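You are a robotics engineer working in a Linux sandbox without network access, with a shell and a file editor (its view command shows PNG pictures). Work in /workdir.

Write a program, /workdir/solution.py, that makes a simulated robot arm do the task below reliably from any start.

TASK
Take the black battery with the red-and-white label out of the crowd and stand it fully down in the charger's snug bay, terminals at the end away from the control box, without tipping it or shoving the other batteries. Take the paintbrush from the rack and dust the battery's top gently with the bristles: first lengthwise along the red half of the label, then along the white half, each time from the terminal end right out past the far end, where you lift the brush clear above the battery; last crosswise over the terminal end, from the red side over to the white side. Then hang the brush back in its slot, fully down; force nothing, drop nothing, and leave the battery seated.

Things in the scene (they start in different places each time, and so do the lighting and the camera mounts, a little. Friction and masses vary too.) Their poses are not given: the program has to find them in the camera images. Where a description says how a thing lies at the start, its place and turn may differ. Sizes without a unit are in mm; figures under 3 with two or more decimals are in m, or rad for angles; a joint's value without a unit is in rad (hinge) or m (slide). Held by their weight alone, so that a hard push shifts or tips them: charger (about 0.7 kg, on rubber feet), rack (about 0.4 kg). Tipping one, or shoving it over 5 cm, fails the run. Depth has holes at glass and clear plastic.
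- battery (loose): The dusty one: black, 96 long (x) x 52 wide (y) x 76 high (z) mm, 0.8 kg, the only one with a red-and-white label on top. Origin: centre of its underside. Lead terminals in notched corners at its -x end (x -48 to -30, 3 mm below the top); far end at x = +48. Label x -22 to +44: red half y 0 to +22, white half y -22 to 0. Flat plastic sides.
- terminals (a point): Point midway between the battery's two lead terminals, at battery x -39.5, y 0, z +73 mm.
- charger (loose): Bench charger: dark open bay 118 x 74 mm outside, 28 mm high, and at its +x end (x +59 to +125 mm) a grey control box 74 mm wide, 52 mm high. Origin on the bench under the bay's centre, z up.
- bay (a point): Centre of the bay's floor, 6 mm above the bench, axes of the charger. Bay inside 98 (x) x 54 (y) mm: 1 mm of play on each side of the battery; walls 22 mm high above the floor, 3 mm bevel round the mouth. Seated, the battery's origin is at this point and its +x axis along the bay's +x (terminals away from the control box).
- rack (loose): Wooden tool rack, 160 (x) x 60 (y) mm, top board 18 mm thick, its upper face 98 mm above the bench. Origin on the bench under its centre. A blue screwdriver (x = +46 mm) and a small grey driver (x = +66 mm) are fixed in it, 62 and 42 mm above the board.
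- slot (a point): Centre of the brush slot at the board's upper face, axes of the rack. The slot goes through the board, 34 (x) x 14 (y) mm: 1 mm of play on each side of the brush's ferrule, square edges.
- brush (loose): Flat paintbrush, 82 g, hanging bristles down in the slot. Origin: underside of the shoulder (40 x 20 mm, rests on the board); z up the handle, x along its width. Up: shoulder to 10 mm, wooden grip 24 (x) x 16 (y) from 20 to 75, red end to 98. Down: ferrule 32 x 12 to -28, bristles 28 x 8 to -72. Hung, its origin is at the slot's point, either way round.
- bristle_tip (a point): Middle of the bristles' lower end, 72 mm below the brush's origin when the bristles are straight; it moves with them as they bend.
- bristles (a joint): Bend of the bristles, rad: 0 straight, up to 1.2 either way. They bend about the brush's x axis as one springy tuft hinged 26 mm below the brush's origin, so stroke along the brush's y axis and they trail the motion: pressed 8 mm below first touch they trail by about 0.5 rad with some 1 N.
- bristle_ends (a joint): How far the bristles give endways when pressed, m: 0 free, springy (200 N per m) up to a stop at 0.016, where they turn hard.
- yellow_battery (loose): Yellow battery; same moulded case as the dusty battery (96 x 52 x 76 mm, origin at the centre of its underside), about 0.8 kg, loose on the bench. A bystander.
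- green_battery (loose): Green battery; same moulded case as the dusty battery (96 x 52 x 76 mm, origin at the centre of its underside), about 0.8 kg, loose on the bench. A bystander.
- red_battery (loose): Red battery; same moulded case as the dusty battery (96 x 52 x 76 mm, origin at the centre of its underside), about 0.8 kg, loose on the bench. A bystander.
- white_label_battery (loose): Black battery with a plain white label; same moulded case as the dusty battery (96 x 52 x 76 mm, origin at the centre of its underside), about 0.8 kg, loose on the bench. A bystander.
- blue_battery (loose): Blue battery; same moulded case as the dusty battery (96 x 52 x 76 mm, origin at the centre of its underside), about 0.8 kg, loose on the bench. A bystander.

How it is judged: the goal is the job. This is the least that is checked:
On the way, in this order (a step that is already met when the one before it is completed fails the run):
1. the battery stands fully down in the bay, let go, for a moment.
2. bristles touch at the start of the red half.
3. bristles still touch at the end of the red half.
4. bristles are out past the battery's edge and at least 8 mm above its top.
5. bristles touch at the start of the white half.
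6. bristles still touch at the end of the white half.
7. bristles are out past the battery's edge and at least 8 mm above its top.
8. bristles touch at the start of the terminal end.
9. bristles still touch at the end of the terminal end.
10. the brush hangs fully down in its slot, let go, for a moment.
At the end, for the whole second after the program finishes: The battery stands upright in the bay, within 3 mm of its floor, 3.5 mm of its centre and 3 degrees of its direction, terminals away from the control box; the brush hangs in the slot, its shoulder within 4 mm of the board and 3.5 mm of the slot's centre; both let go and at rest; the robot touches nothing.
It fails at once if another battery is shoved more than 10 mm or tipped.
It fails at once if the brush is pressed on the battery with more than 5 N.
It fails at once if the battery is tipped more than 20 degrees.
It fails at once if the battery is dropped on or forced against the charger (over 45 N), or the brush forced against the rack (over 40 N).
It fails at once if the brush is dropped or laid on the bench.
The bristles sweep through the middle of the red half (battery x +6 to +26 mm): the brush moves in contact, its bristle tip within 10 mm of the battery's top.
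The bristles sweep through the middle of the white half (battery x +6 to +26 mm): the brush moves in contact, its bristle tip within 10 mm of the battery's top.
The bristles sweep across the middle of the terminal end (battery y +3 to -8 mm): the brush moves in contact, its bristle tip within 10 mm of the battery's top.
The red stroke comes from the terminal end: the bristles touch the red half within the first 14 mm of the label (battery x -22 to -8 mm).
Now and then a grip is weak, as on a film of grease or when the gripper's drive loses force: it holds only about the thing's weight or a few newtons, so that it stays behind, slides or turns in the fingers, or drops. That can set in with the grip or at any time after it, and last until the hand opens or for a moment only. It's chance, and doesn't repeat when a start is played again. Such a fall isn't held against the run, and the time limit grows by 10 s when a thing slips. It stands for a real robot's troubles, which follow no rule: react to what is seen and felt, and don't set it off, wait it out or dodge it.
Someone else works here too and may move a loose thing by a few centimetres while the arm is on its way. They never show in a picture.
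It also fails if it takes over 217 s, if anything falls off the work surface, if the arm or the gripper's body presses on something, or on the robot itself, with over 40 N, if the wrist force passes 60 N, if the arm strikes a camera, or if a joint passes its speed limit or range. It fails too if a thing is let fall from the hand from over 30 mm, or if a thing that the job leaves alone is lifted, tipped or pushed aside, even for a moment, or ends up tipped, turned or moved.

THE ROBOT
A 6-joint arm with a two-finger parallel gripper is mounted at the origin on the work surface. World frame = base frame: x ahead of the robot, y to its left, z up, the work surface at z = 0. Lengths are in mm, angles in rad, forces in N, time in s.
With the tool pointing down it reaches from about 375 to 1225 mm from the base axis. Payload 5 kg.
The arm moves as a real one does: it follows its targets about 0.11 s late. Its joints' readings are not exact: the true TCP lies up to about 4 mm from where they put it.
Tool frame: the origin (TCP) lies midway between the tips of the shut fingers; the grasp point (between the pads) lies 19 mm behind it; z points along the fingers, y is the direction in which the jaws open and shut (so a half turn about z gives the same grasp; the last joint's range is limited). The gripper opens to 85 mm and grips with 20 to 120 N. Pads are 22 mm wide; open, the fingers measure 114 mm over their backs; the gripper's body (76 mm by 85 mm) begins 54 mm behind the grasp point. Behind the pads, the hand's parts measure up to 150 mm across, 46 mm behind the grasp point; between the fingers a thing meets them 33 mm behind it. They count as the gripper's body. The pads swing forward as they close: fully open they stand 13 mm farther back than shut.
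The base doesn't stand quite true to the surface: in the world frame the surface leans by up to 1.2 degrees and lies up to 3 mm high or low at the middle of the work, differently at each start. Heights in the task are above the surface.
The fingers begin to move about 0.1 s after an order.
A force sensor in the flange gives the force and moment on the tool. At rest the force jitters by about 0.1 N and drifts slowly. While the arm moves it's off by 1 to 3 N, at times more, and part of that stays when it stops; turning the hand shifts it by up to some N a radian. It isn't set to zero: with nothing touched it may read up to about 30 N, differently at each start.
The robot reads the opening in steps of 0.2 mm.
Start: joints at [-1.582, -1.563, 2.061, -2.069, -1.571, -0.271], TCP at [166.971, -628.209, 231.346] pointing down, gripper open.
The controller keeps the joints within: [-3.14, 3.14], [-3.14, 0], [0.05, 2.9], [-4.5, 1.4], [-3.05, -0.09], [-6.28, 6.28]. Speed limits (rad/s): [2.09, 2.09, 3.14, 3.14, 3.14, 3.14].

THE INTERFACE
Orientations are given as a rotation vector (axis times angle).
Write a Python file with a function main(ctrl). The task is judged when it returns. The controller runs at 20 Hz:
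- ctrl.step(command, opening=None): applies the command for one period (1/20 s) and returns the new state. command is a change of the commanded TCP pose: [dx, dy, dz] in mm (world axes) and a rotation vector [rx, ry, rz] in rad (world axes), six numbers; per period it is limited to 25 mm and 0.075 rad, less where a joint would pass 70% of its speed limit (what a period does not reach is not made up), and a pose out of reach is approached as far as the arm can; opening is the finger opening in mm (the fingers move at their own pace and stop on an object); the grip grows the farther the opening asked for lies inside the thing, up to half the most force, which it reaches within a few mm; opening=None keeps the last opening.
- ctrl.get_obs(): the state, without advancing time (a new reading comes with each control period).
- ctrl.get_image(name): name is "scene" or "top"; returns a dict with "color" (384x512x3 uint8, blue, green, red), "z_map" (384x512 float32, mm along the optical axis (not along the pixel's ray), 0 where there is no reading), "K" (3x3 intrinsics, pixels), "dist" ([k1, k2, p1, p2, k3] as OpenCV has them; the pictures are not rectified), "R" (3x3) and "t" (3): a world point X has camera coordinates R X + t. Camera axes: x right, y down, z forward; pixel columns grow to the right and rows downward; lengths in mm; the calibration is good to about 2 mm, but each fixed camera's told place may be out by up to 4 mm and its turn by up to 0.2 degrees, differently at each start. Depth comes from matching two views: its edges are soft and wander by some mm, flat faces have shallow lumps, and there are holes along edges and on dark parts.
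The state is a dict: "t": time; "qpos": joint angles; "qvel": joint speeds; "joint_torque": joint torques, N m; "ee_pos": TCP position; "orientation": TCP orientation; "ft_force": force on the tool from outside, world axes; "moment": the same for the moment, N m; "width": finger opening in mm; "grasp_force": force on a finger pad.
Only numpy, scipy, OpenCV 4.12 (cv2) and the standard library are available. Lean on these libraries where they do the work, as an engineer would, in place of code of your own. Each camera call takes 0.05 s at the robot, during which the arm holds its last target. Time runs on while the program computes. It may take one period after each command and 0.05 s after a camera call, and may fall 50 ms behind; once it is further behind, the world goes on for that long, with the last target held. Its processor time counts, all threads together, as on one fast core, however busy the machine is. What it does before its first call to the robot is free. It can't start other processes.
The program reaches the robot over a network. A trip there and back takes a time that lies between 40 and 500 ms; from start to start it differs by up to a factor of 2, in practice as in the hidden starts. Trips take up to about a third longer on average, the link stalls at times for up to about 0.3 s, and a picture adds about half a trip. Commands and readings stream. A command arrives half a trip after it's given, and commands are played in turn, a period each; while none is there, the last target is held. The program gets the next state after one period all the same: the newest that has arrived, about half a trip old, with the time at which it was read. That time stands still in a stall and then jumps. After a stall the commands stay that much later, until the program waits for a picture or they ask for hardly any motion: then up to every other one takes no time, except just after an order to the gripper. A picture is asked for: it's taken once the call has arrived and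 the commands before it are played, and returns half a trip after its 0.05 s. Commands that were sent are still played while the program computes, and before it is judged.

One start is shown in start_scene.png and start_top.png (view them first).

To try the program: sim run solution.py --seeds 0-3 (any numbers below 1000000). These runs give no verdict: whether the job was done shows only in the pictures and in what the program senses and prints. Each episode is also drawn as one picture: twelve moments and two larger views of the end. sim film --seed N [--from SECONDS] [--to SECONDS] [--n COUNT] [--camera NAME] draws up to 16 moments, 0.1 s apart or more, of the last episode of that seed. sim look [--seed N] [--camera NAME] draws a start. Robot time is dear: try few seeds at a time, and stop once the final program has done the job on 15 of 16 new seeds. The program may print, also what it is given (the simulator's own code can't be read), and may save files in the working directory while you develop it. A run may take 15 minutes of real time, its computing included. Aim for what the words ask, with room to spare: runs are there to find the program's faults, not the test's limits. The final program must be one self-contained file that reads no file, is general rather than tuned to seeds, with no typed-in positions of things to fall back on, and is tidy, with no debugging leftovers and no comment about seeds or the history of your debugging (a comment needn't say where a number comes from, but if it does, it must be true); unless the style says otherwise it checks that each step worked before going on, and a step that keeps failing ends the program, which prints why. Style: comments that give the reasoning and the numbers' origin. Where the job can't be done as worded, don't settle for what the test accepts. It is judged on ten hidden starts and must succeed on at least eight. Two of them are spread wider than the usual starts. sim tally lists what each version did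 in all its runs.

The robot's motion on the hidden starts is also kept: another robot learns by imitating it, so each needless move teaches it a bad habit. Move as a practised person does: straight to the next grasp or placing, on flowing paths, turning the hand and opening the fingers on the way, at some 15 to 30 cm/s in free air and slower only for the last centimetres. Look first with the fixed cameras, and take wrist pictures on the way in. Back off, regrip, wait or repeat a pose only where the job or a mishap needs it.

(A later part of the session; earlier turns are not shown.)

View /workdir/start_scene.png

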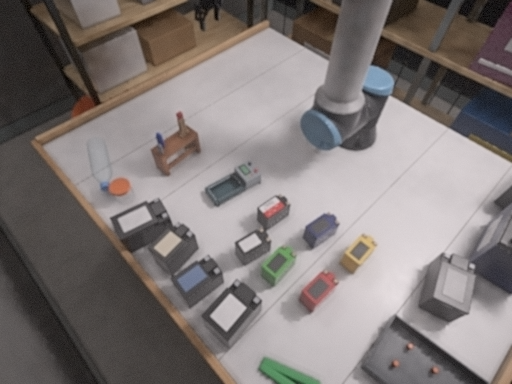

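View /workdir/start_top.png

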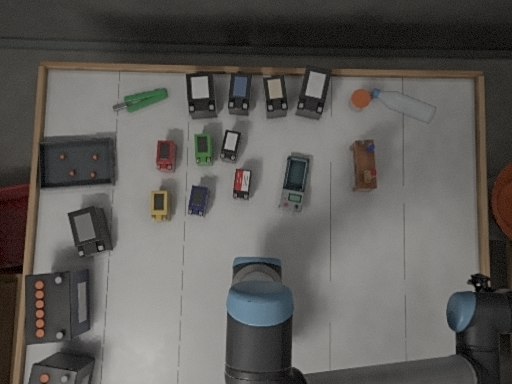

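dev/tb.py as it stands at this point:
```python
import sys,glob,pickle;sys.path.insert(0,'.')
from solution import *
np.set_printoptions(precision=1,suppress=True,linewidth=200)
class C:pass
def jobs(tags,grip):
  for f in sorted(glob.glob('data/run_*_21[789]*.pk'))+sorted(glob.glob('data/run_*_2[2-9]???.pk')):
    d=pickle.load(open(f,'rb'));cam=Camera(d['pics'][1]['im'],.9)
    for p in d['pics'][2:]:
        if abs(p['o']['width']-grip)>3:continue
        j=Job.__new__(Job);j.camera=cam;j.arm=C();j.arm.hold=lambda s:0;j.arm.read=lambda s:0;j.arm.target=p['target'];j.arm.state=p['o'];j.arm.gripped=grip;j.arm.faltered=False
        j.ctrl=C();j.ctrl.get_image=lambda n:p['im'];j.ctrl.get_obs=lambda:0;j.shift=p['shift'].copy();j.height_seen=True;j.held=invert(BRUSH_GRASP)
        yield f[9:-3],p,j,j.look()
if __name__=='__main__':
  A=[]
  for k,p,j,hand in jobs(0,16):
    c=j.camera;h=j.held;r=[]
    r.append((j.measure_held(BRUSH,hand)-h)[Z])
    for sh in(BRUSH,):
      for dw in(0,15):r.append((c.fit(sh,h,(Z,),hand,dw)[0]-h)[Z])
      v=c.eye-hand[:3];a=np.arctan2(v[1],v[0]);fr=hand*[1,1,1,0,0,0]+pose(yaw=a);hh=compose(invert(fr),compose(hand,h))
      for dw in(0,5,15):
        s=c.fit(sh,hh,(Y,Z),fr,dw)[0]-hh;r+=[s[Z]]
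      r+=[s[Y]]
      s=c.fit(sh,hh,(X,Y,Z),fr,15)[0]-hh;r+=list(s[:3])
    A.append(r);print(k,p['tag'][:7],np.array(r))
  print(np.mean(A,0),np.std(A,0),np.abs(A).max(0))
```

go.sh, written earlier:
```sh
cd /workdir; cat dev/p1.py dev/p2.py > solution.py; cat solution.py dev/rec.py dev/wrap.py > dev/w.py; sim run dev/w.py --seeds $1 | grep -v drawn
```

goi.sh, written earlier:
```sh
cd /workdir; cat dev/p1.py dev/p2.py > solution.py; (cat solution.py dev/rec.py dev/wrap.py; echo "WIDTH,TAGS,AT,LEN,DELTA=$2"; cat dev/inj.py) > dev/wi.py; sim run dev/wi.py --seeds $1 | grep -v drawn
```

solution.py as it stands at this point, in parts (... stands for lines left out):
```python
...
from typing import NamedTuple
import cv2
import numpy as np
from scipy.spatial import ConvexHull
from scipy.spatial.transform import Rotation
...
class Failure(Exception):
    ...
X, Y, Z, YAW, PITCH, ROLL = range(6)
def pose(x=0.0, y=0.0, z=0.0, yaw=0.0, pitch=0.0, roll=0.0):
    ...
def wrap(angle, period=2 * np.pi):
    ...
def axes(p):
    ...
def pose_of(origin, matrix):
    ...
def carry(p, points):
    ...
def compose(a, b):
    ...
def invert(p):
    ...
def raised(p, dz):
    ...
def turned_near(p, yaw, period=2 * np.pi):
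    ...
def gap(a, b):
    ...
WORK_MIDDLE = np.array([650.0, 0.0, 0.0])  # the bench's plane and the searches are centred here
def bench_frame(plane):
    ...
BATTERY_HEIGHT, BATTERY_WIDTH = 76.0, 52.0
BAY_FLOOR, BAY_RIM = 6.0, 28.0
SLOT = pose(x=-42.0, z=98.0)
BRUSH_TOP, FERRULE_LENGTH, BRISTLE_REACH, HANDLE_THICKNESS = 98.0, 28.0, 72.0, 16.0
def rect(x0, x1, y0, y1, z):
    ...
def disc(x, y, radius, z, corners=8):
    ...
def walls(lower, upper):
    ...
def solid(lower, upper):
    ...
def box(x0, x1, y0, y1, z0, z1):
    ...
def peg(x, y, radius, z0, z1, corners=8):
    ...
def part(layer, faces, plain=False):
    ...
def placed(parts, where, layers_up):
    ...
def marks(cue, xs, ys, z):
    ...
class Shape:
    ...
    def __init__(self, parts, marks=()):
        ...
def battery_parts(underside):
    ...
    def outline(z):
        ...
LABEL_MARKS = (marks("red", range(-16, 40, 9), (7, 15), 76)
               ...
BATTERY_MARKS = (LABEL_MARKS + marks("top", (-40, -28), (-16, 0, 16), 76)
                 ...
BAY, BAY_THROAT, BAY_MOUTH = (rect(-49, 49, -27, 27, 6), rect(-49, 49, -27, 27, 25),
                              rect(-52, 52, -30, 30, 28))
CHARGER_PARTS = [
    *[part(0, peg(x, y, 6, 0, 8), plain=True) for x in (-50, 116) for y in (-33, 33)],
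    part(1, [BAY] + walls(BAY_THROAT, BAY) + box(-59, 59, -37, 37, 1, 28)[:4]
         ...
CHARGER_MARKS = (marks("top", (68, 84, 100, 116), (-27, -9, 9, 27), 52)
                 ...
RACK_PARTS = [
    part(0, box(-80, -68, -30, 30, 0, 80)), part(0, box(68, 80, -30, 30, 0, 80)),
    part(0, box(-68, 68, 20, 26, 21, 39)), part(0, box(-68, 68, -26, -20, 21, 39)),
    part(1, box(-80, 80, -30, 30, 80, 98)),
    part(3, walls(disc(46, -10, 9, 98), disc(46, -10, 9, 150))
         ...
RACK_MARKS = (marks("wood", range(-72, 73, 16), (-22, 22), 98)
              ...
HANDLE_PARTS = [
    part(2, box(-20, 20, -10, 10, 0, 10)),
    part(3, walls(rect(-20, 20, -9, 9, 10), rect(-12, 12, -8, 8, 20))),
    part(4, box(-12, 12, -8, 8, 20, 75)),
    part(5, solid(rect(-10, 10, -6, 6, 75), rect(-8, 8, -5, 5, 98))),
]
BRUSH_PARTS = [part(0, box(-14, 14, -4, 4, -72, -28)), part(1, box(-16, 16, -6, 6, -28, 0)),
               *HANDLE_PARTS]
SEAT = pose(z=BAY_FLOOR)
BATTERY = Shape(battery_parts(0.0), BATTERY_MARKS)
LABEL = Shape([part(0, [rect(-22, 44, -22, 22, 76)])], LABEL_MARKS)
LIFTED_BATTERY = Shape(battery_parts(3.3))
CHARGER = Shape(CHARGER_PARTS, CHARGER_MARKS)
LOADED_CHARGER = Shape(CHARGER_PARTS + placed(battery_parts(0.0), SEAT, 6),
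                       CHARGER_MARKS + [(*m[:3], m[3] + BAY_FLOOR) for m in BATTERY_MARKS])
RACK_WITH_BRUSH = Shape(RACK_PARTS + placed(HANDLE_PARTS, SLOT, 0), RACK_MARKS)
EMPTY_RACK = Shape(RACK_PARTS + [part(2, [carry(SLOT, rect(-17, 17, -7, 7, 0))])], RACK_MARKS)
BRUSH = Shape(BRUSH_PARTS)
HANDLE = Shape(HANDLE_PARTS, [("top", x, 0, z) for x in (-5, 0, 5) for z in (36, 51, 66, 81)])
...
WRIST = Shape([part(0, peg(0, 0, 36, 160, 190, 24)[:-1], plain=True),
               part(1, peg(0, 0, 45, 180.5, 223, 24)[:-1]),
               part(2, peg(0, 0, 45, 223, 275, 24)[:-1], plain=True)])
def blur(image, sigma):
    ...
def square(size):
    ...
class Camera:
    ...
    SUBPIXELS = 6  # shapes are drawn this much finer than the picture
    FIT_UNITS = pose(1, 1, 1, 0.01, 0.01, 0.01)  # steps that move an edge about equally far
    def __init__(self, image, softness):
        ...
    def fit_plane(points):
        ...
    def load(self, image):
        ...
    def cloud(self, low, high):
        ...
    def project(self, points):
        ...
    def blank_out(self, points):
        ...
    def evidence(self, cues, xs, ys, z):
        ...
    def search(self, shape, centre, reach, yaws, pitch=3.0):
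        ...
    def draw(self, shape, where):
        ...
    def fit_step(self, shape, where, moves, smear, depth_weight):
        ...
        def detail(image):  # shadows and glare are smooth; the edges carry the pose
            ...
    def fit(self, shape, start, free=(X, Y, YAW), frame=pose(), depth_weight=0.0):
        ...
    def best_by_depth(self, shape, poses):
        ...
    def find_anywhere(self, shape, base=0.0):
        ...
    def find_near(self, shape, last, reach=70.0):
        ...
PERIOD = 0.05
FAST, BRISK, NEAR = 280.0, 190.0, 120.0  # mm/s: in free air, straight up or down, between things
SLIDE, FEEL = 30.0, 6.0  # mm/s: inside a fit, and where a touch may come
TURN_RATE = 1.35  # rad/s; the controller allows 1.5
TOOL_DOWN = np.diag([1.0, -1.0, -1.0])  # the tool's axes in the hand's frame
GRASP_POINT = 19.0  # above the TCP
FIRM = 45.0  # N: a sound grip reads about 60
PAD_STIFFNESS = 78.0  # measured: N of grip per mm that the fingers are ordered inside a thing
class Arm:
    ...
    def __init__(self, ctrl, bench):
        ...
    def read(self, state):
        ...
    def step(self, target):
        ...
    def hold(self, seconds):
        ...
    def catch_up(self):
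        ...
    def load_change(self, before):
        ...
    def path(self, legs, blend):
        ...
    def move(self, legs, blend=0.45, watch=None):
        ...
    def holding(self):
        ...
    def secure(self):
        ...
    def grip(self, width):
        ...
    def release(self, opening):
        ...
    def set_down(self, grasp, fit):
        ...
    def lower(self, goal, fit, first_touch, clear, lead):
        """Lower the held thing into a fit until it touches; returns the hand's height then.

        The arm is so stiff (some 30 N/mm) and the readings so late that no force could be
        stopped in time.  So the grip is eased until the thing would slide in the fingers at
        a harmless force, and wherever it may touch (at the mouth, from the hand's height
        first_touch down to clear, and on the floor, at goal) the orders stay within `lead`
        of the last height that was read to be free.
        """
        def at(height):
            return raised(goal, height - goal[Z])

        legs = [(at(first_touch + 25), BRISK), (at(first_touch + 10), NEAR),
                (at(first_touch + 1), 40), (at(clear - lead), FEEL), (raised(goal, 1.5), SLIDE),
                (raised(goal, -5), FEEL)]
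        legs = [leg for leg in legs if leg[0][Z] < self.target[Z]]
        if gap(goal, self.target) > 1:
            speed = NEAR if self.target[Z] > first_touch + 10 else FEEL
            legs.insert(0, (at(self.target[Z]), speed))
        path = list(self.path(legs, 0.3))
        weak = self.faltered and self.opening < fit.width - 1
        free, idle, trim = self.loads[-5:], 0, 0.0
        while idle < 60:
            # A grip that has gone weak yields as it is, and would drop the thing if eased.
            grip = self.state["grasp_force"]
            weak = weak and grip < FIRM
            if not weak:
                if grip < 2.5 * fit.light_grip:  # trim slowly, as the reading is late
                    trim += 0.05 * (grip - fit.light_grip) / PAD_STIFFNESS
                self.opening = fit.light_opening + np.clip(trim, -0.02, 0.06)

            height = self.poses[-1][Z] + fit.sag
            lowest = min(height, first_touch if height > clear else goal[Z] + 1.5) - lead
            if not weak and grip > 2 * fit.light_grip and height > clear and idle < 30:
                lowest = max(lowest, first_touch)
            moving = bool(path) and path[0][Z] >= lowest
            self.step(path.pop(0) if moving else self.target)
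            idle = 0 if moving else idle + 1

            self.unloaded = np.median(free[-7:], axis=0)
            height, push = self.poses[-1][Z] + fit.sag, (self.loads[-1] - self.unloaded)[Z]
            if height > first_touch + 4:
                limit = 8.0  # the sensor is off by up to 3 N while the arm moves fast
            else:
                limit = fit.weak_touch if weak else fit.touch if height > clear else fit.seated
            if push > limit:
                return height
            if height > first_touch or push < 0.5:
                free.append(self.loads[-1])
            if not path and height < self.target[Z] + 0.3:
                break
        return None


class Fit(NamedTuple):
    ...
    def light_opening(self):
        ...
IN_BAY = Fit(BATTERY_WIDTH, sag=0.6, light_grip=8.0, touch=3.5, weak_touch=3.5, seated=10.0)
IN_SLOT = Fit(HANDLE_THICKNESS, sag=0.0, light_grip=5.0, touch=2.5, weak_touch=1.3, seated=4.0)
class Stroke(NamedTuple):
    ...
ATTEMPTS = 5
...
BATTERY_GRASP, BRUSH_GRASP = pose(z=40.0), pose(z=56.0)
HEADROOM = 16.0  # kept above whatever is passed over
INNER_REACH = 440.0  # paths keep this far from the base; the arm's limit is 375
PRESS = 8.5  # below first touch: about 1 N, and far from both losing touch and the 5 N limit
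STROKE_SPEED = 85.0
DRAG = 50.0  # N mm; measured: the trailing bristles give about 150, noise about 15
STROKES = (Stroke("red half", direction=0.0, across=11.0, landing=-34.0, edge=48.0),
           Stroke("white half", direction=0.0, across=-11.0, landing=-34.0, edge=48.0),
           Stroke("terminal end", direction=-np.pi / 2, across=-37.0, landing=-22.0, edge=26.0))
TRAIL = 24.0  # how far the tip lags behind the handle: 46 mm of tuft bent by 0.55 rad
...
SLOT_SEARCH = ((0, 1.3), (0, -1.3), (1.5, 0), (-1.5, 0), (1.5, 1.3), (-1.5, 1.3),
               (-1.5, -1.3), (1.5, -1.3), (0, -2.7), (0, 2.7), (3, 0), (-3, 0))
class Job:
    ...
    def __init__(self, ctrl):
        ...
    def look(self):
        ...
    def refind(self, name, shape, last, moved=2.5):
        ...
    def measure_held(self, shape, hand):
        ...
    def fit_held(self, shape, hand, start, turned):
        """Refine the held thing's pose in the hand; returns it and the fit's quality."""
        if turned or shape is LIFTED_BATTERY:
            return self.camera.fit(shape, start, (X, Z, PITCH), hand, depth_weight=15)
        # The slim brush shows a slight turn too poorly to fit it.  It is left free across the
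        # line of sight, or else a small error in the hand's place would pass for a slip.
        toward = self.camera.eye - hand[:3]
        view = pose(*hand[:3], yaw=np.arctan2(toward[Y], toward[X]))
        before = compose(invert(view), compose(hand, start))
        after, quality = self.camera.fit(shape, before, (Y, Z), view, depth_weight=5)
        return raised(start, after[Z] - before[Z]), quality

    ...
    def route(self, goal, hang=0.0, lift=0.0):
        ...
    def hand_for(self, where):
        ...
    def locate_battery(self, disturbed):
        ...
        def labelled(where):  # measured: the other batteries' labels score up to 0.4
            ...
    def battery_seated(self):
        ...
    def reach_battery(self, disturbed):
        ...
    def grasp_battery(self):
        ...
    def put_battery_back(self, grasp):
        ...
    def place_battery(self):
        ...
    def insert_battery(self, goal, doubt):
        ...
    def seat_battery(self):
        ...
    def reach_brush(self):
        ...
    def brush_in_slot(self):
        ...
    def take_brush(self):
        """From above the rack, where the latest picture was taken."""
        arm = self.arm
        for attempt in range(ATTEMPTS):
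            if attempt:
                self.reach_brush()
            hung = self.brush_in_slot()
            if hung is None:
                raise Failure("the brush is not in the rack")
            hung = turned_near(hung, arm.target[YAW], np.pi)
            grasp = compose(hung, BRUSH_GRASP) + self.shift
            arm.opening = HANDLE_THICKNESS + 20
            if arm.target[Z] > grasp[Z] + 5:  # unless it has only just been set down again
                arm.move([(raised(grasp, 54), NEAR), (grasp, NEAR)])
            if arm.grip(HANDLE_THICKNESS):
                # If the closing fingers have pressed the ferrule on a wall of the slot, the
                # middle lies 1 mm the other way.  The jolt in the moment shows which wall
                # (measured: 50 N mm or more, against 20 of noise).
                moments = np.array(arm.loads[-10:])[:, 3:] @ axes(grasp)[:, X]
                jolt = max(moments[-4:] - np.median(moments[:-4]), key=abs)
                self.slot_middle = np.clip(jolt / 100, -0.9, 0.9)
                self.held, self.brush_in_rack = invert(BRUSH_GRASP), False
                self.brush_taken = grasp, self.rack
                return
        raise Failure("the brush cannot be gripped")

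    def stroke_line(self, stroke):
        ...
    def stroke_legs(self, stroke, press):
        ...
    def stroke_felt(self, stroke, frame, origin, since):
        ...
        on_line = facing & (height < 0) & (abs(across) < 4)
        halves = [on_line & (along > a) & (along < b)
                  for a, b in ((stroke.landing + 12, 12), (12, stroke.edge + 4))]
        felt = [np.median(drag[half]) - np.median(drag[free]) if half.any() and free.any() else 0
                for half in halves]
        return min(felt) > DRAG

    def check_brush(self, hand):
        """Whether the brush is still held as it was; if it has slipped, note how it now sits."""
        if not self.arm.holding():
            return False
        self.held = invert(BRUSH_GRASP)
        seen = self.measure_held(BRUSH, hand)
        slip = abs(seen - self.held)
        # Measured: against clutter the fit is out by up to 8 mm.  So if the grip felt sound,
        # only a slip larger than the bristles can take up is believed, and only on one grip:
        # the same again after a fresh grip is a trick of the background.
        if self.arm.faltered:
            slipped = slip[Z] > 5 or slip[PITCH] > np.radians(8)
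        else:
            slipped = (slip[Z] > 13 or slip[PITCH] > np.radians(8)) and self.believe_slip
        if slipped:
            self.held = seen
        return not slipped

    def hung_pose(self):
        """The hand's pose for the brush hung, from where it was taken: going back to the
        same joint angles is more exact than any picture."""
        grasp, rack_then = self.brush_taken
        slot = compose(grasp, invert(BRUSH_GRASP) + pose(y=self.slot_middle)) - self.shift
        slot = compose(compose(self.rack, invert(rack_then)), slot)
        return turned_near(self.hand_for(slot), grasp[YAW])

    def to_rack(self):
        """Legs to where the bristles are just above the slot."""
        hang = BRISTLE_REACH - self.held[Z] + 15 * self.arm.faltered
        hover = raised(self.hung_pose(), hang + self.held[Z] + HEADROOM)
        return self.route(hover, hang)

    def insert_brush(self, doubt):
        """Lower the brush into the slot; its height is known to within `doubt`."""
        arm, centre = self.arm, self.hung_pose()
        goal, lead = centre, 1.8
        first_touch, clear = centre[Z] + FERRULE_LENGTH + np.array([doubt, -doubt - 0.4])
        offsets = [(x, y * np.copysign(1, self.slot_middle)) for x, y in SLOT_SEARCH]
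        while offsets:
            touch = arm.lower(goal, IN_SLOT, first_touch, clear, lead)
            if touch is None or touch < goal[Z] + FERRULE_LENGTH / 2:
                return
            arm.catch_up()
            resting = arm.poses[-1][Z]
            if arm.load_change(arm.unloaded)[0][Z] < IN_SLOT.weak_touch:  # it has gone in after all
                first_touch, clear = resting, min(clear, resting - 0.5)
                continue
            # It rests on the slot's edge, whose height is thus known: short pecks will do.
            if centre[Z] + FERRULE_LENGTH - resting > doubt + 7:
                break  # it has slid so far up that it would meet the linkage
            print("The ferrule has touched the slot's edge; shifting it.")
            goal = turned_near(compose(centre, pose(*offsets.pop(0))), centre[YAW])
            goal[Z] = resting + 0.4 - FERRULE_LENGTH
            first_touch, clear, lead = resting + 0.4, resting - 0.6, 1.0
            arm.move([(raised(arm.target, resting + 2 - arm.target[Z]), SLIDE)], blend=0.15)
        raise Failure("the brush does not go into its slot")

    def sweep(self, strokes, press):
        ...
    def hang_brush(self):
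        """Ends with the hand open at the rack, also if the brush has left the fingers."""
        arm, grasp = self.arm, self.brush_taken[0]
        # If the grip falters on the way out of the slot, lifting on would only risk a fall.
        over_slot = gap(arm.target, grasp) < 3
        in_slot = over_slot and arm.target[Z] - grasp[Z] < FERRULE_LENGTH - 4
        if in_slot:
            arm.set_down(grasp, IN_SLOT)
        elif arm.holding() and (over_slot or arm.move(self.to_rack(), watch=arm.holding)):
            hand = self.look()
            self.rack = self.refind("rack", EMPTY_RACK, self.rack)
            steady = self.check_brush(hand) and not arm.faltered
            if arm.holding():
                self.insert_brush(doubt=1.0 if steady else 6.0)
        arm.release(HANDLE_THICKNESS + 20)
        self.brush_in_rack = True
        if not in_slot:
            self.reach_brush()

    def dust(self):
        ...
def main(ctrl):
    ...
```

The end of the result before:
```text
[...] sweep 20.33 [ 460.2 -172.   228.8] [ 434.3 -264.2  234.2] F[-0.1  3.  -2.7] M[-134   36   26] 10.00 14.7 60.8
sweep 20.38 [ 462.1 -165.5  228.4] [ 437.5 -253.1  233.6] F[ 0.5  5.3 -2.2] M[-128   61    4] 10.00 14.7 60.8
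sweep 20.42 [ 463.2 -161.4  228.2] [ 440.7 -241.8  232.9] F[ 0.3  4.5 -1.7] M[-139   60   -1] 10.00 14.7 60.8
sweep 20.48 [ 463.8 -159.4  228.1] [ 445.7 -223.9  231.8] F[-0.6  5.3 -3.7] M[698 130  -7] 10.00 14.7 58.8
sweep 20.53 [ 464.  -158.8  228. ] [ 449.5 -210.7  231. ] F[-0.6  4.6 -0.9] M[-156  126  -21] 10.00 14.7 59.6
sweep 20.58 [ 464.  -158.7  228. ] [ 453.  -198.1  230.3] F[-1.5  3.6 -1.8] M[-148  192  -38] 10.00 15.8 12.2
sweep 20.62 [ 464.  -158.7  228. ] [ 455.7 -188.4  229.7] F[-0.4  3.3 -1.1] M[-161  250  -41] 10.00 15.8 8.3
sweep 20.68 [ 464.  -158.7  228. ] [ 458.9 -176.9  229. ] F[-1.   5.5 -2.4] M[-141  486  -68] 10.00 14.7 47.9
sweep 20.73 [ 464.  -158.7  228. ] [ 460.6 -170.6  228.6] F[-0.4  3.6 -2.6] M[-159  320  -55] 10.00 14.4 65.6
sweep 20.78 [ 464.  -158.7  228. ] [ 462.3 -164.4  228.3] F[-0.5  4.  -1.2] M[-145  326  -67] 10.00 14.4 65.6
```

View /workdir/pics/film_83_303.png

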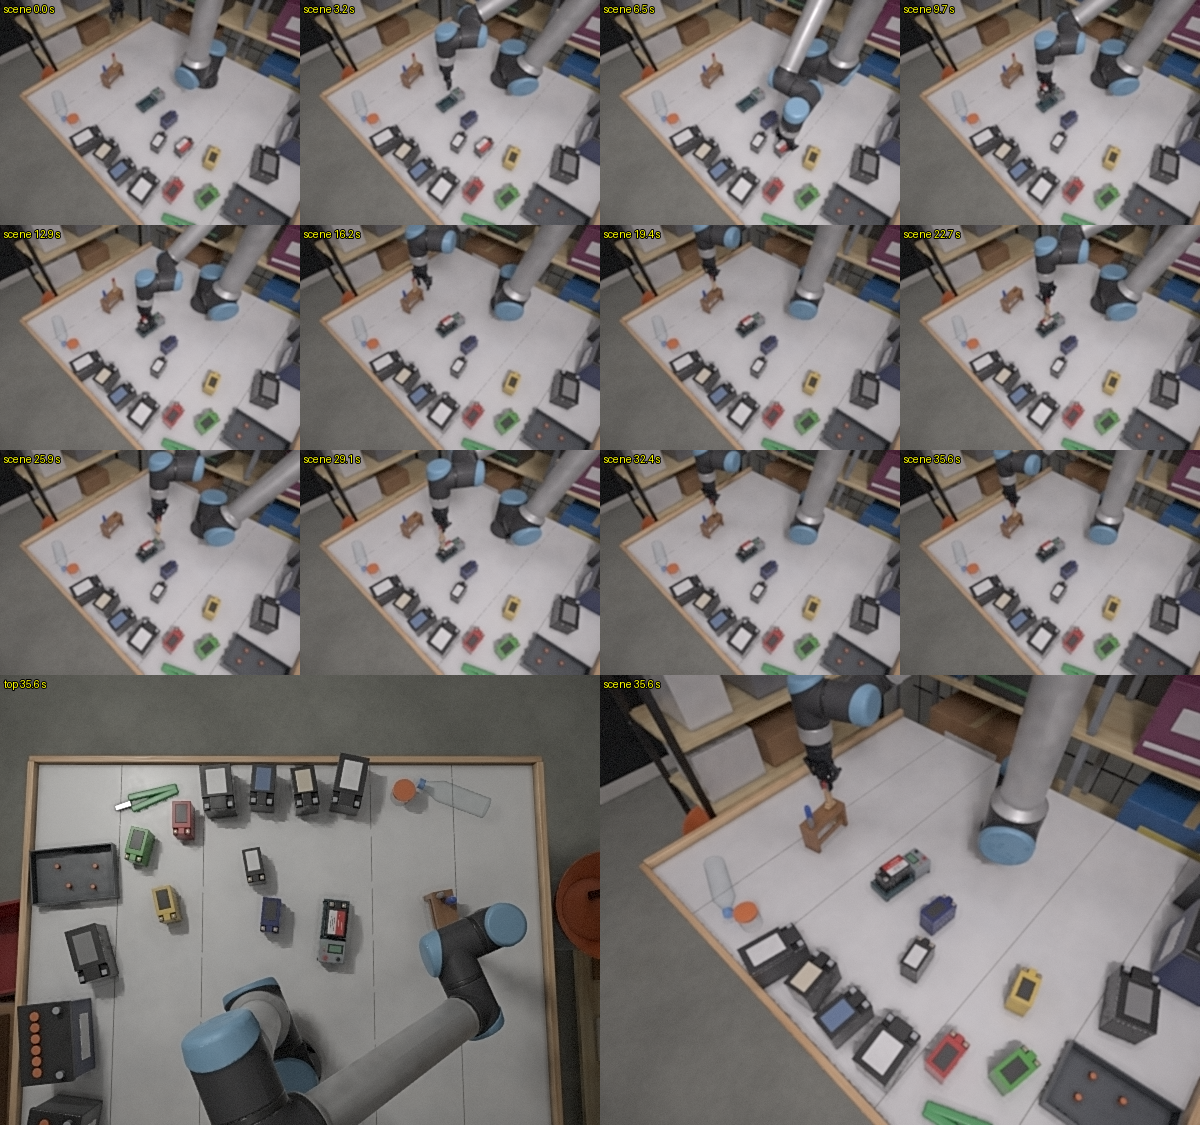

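```bash
cd /workdir; cat > dev/tb3.py <<'E'
import sys;sys.path.insert(0,'dev')
from tb import *
A=[]
for k,p,j,hand in jobs(0,16):
    if p['tag']!='to_rack':continue
    c=j.camera;piv=compose(hand,pose(z=GRASP_POINT));h=raised(j.held,-GRASP_POINT)
    sh=Shape(placed(BRUSH_PARTS,h,0));r=[]
    for st in(0,5,-5):
        s,q=c.fit(sh,pose(pitch=np.radians(st)),(Z,PITCH),piv,5);r+=[s[Z],np.degrees(s[PITCH]),q*10]
    s,q=c.fit(sh,pose(),(X,Z,PITCH),piv,5);r+=[s[X],np.degrees(s[PITCH])]
    A.append(r);print(k,np.array(r),round(p['o']['grasp_force']))
print(np.mean(A,0),np.std(A,0),np.abs(A).max(0),sep='\n')
E
python3 dev/tb3.py
```

```text
10067_21835 [ 3.3 -0.4  7.1  3.2 -0.4  7.1  3.2 -0.4  7.1  3.1  1.6] 60
12634_21774 [-3.2  0.5  7.  -3.1  0.5  6.9 -3.3  0.5  6.9 -4.6 -2.5] 59
14254_21776 [-0.2 -0.9  6.9 -0.2 -0.9  6.9 -0.2 -0.9  6.9  3.8  1.3] 60
1603_21841 [ -3.4   0.2   6.3  -3.5   0.2   6.3  -3.4   0.1   6.3 -10.6  -5.4] 60
18963_21834 [ 1.3 -1.   6.4  1.3 -1.   6.4  1.3 -1.   6.3  5.2  1.9] 60
25229_21888 [ 2.2  0.   7.   2.2  0.   7.   2.2  0.   7.  -4.  -2.2] 60
30890_21773 [ 0.1  0.   7.4  0.5  0.1  7.4 -0.8  0.   7.3 -2.6 -1.5] 59
31500_21842 [-0.7  0.3  6.6 -0.7  0.4  6.6 -0.7  0.3  6.6 -9.5 -4.6] 61
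39292_21772 [ 3.2  0.   6.9  3.3  0.   6.9  3.2  0.   6.9 -7.2 -4.4] 59
40896_21899 [-4.3 -0.6  6.  -4.2 -0.6  6.  -1.8 -1.1  6.1  7.1  3. ] 59
40896_21899 [-5.8 -0.3  5.8 -5.8 -0.3  5.8  3.  -0.5  5.9  7.3  3.3] 60
10276_22340 [ 0.1 -0.   7.3  0.1 -0.   7.3  0.1 -0.   7.3  1.8  1.1] 59
12051_22340 [-0.8  1.   7.1 -0.8  1.   7.1 -0.8  1.   7.1 -4.6 -1.6] 60
12051_22480 [-1.1  1.2  7.1 -1.   1.1  7.1 -1.1  1.1  7.1 -5.2 -1.8] 59
1429_23492 [-0.1  0.5  6.8 -0.3  0.5  6.8  0.6  0.4  6.8 -2.8 -1. ] 60
2054_23747 [-0.3 -0.6  6.6 -0.3 -0.6  6.6 -0.3 -0.6  6.6  3.7  1.6] 59
21283_23774 [-1.5 -0.2  6.3 -1.5 -0.2  6.3 -1.5 -0.2  6.2  5.2  3.2] 59
24915_23489 [ 4.  -1.1  6.3  3.9 -1.1  6.3  3.9 -1.1  6.3 -8.8 -5.2] 59
30890_22087 [-1.4  0.4  7.7 -1.5  0.4  7.7 -1.9  0.4  7.7 -2.6 -1.1] 61
30890_22087 [-3.3  0.3  7.4 -3.2  0.4  7.4 -3.5  0.4  7.4 -2.9 -1.3] 59
33757_23766 [-0.6  2.   7.6 -0.7  2.   7.6 -0.6  2.   7.6 -1.   1.5] 66
33757_23766 [ 0.6  1.1  7.5  0.6  1.1  7.5  0.7  1.1  7.5 -0.8  0.7] 60
33956_22339 [ 4.1  0.1  7.2  4.1  0.1  7.3  4.2  0.1  7.3 -5.5 -3.5] 59
33956_22547 [ 3.9  0.5  7.4  3.9  0.4  7.5  3.9  0.5  7.5 -4.6 -2.2] 1
33956_22547 [ 3.3  0.   7.1  3.3  0.   7.1  3.3  0.   7.1 -5.3 -3.1] 60
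34087_22909 [ 1.4  0.1  6.5  1.2  0.1  6.4  1.3  0.1  6.4 -9.6 -5. ] 60
34087_23083 [ 1.7 -0.   6.3  1.8  0.   6.3  1.7 -0.   6.3 -9.5 -4.9] 60
34087_23229 [ 1.8  0.1  6.3  1.8  0.3  6.3  1.4 -0.1  6.3 -9.5 -4.6] 60
36652_23496 [-0.6  0.3  7.5 -0.6  0.3  7.5 -0.6  0.2  7.5  1.8  1.4] 59
4588_22368 [ 0.4 -0.9  7.1  0.3 -0.9  7.1  0.4 -0.9  7.1  4.1  1.3] 59
52635_22949 [4.6 1.3 6.8 4.6 1.3 6.8 4.7 1.3 6.7 4.5 3.3] 13
52635_22949 [2.  1.6 6.4 1.9 1.6 6.3 4.3 0.5 6.2 4.4 4. ] 59
52635_23171 [1.1 1.4 6.5 0.3 1.4 6.5 1.9 1.3 6.5 3.8 3.7] 59
758_23753 [ 2.3  0.2  7.7  2.3  0.2  7.7  2.3  0.2  7.7 -1.6 -0.8] 59
[ 0.4  0.2  6.9  0.4  0.2  6.9  0.8  0.1  6.9 -1.7 -0.7]
[2.5 0.7 0.5 2.5 0.7 0.5 2.3 0.7 0.5 5.4 2.9]
[ 5.8  2.   7.7  5.8  2.   7.7  4.7  2.   7.7 10.6  5.4]
```

```bash
cd /workdir; python3 - <<'E'
F='dev/p2.py';s=open(F).read()
def rep(a,b,n=1):
    global s
    assert s.count(a)==n,(a,s.count(a))
    s=s.replace(a,b);open(F,'w').write(s)
# wait for the eased grip only at the start
rep('''        free, idle, trim = self.loads[-5:], 0, 0.0
''','''        free, idle, trim, begun = self.loads[-5:], 0, 0.0, len(self.sent)
''')
rep('''            if not weak and grip > 2 * fit.light_grip and height > clear and idle < 30:
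''','''            easing = not weak and grip > 2 * fit.light_grip and len(self.sent) - begun < 15
            if easing and height > clear:
''')
# slot side
a=s.index("                # If the closing fingers have pressed");b=s.index("                self.held, self.brush_in_rack = invert")
rep(s[a:b],'''                # The slot's middle lies on the side of the finger that strikes the handle first,
                # or that the ferrule goes on pushing toward.  Either shows in the moment (measured:
                # 50 N mm or more, against 20 of noise); the second finger's blow is left out.
                arm.hold(0.1)
                moments = np.array(arm.loads[-12:])[:, 3:] @ axes(grasp)[:, X]
                jolt = max(moments[[-6, -5, -4, -1]] - np.median(moments[:-6]), key=abs)
                self.slot_middle = np.clip(jolt / 100, -0.8, 0.8)  # within the 1 mm of play
''')
rep('''        # The slim brush shows a slight turn too poorly to fit it.  It is left free across the
        # line of sight, or else a small error in the hand's place would pass for a slip.
''','''        # The slim brush's height is fitted with it left free across the line of sight, or else
        # a small error in the hand's place would pass for a slip.
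''')
a=s.index("    def check_brush(");b=s.index("    def hung_pose(")
rep(s[a:b],'''    def check_brush(self, hand):
        """Whether the brush is still held as it was; if it has slipped, note how it now sits."""
        if not self.arm.holding():
            return False
        self.held = invert(BRUSH_GRASP)
        seen = self.measure_held(BRUSH, hand)
        slip = abs(seen - self.held)
        # Measured: against clutter the fit is out by up to 10 mm.  So if the grip felt sound,
        # only a slip larger than the bristles can take up is believed, and only on one grip:
        # the same again after a fresh grip is a trick of the background.
        if self.arm.faltered:
            slipped = slip[Z] > 5 or slip[PITCH] > np.radians(8)
        else:
            slipped = (slip[Z] > 13 or slip[PITCH] > np.radians(8)) and self.believe_slip
        if slipped:
            self.held = seen
        return not slipped

    def check_swing(self, hand):
        """Note a slight turn of the brush about the pads, enough to make it miss the slot.
        Over the rack it is seen broadside, and the turn measures to about 0.7 degrees."""
        pivot = pose(z=GRASP_POINT)
        hanging = Shape(placed(BRUSH_PARTS, self.held - pivot, 0))
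        swing = self.camera.fit(hanging, pose(), (Z, PITCH), compose(hand, pivot), 5)[0][PITCH]
        if abs(swing) > np.radians(2.2 if self.arm.faltered else 3.5):
            self.held = compose(pivot + pose(pitch=swing), self.held - pivot)

''')
rep('''            self.rack = self.refind("rack", EMPTY_RACK, self.rack)
            steady = self.check_brush(hand) and not arm.faltered
            if arm.holding():
''','''            # Gripping may have shoved the rack by a mm or two, but only toward the hand's pose.
            self.rack = self.refind("rack", EMPTY_RACK, self.rack, moved=6.0)
            steady = self.check_brush(hand) and not arm.faltered
            if arm.holding():
                self.check_swing(hand)
''')
rep('''            # It rests on the slot's edge, whose''','''            if abs(resting - goal[Z] - FERRULE_LENGTH) > 3 and self.brush_is_down():
                return  # it had slid down in the fingers, so it was the shoulder that touched
            # It rests on the slot's edge, whose''')
rep('''    def insert_brush(self''','''    def brush_is_down(self):
        """Whether a new picture shows the held brush with its ferrule in the slot."""
        hand = self.look()
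        brush = compose(hand, self.measure_held(BRUSH, hand))
        return brush[Z] - SLOT[Z] < FERRULE_LENGTH / 2

    def insert_brush(self''')
w=open('dev/wrap.py').read()
w=w.replace("    try:_main","    _trace(Job,'check_swing',lambda s,a,r:f'{D(s.held)} middle {s.slot_middle:.1f}')\n    _trace(Job,'brush_is_down',lambda s,a,r:str(r))\n    try:_main");open('dev/wrap.py','w').write(w)
E
cat dev/p1.py dev/p2.py > solution.py;awk 'length>100{print NR": "$0}' solution.py;  sh dev/go.sh 302,306 | grep -v look; sh dev/goi.sh 303 "16,('insert_brush',),8,3,0.15" | tail -14
```

```text
seed 302: ran (39.08 s, 1.21 s of it while the program computed)
  peaks (forces smoothed over 0.04 s; joint_speed as a share of its limit): {'wrist_N': 16.11, 'joint_speed': 0.48}; upsets: ['battery was moved 35 mm at 3.4 s']
  printed:
    0.0-0.9 __init__ [456.6  39.9   4.7] [ 641.4 -172.3 -178.5] [ 448.6 -382.6    5.7]
    4.6-4.6 locate_battery True [ 211.  -230.4    0.  -176.     0.     0. ]
    9.7-9.7 measure_held [-0.   1.1  0.1] faltered False
    9.9-13.4 lower touch 0.4 grip 21.5
    16.2-16.2 locate_battery True [ 0.1  0.5  6.  -1.1  0.   0. ]
    22.9-23.0 refind battery [-0.1  0.2 -0.1]
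    23.0-23.1 measure_held [0.  5.1 0. ] faltered False
    32.8-32.8 measure_held [ 0.  -1.4  0. ] faltered False
    32.8-32.8 check_swing [  0.   0. -56.   0.   0.   0.] middle 0.2
    32.8-36.2 lower touch -0.1 grip 3.6
    [116. 119.]
    [122. 113.]
    [153. 148.]
    Done: the battery is seated and dusted, and the brush is back in its slot.
    saved 21283_23943
seed 306: ran (53.62 s, 1.37 s of it while the program computed)
  peaks (forces smoothed over 0.04 s; joint_speed as a share of its limit): {'wrist_N': 30.64, 'joint_speed': 0.35}; upsets: ['battery was moved 31 mm at 4.1 s']
  printed:
    0.0-0.9 __init__ [529.7 285.5  -7.2] [ 521.8   -3.4 -169.8] [ 609.9 -386.1  -14.6]
    5.5-5.5 locate_battery True [ -29.4 -276.9    0.   162.9    0.     0. ]
    10.5-10.6 measure_held [ 2.3 -7.  -0. ] faltered False
    10.7-11.7 lower touch 25.5 grip 13.6
    The battery has touched the bay's mouth; shifting it.
    12.6-13.7 lower touch 25.5 grip 7.4
    The battery has touched the bay's mouth; shifting it.
    14.4-16.2 lower touch 23.9 grip 7.5
    The battery has touched the bay's mouth; shifting it.
    17.0-18.8 lower touch 22.5 grip 7.3
    The battery has touched the bay's mouth; shifting it.
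    19.5-23.0 lower touch 3.6 grip 8.7
    25.7-25.8 locate_battery True [-0.4 -0.1  6.   0.2  0.   0. ]
    27.4-27.9 move INTERRUPTED at [ 565.4 -383.5  192. ] w 15.5 f 29.1
    28.4-28.5 refind rack [-1.5 -6.8  0.4]
    28.5-28.6 measure_held [0.  5.3 0. ] faltered True
    28.6-28.6 check_swing [  0.    0.  -50.7   0.    0.    0. ] middle -0.8
    28.6-30.7 lower touch 32.7 grip 29.5
    31.6-31.7 measure_held [ 0.  -1.2  0. ] faltered True
    31.2-31.7 brush_is_down False
    The ferrule has touched the slot's edge; shifting it.
    31.9-32.8 lower touch 27.6 grip 29.0
    The ferrule has touched the slot's edge; shifting it.
    33.5-34.6 lower touch 27.5 grip 29.4
    The ferrule has touched the slot's edge; shifting it.
    35.3-36.3 lower touch 27.6 grip 29.3
    The ferrule has touched the slot's edge; shifting it.
    37.0-38.1 lower touch 27.6 grip 29.1
    The ferrule has touched the slot's edge; shifting it.
    38.9-40.0 lower touch 27.5 grip 29.6
    The ferrule has touched the slot's edge; shifting it.
    40.8-41.9 lower touch 27.6 grip 29.2
    The ferrule has touched the slot's edge; shifting it.
    42.6-43.6 lower touch 27.9 grip 29.2
    The ferrule has touched the slot's edge; shifting it.
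    44.4-45.5 lower touch 27.6 grip 29.2
    The ferrule has touched the slot's edge; shifting it.
    46.2-47.2 lower touch 27.5 grip 29.3
    The ferrule has touched the slot's edge; shifting it.
    47.9-49.5 lower touch 27.4 grip 29.1
    The ferrule has touched the slot's edge; shifting it.
    50.2-51.4 lower touch 28.0 grip 29.2
    The ferrule has touched the slot's edge; shifting it.
    Stopped: the brush does not go into its slot.
    saved 1421_23971
2 run
    27.1-27.2 refind battery [ 0.  -0.1 -0.1]
    27.2-27.2 measure_held [ 0.  -0.2  0. ] faltered False
    36.1-36.5 look [-0.2 -2.4 -3.1] 
    36.6-36.7 measure_held [0.  0.1 0. ] faltered False
    36.7-36.7 check_swing [  0.   0. -56.   0.   0.   0.] middle -0.8
    inject [ 378.6 -457.1  201.7]
    36.7-37.5 lower touch 34.6 grip 3.4
    The ferrule has touched the slot's edge; shifting it.
    38.1-41.0 lower touch -0.1 grip 2.7
    41.9-42.3 look [ 0.2 -2.1 -3.1] 
    42.3-42.4 refind rack [-0.1 -2.1  0.5]
    Done: the battery is seated and dusted, and the brush is back in its slot.
    saved 33757_24054
1 run
```

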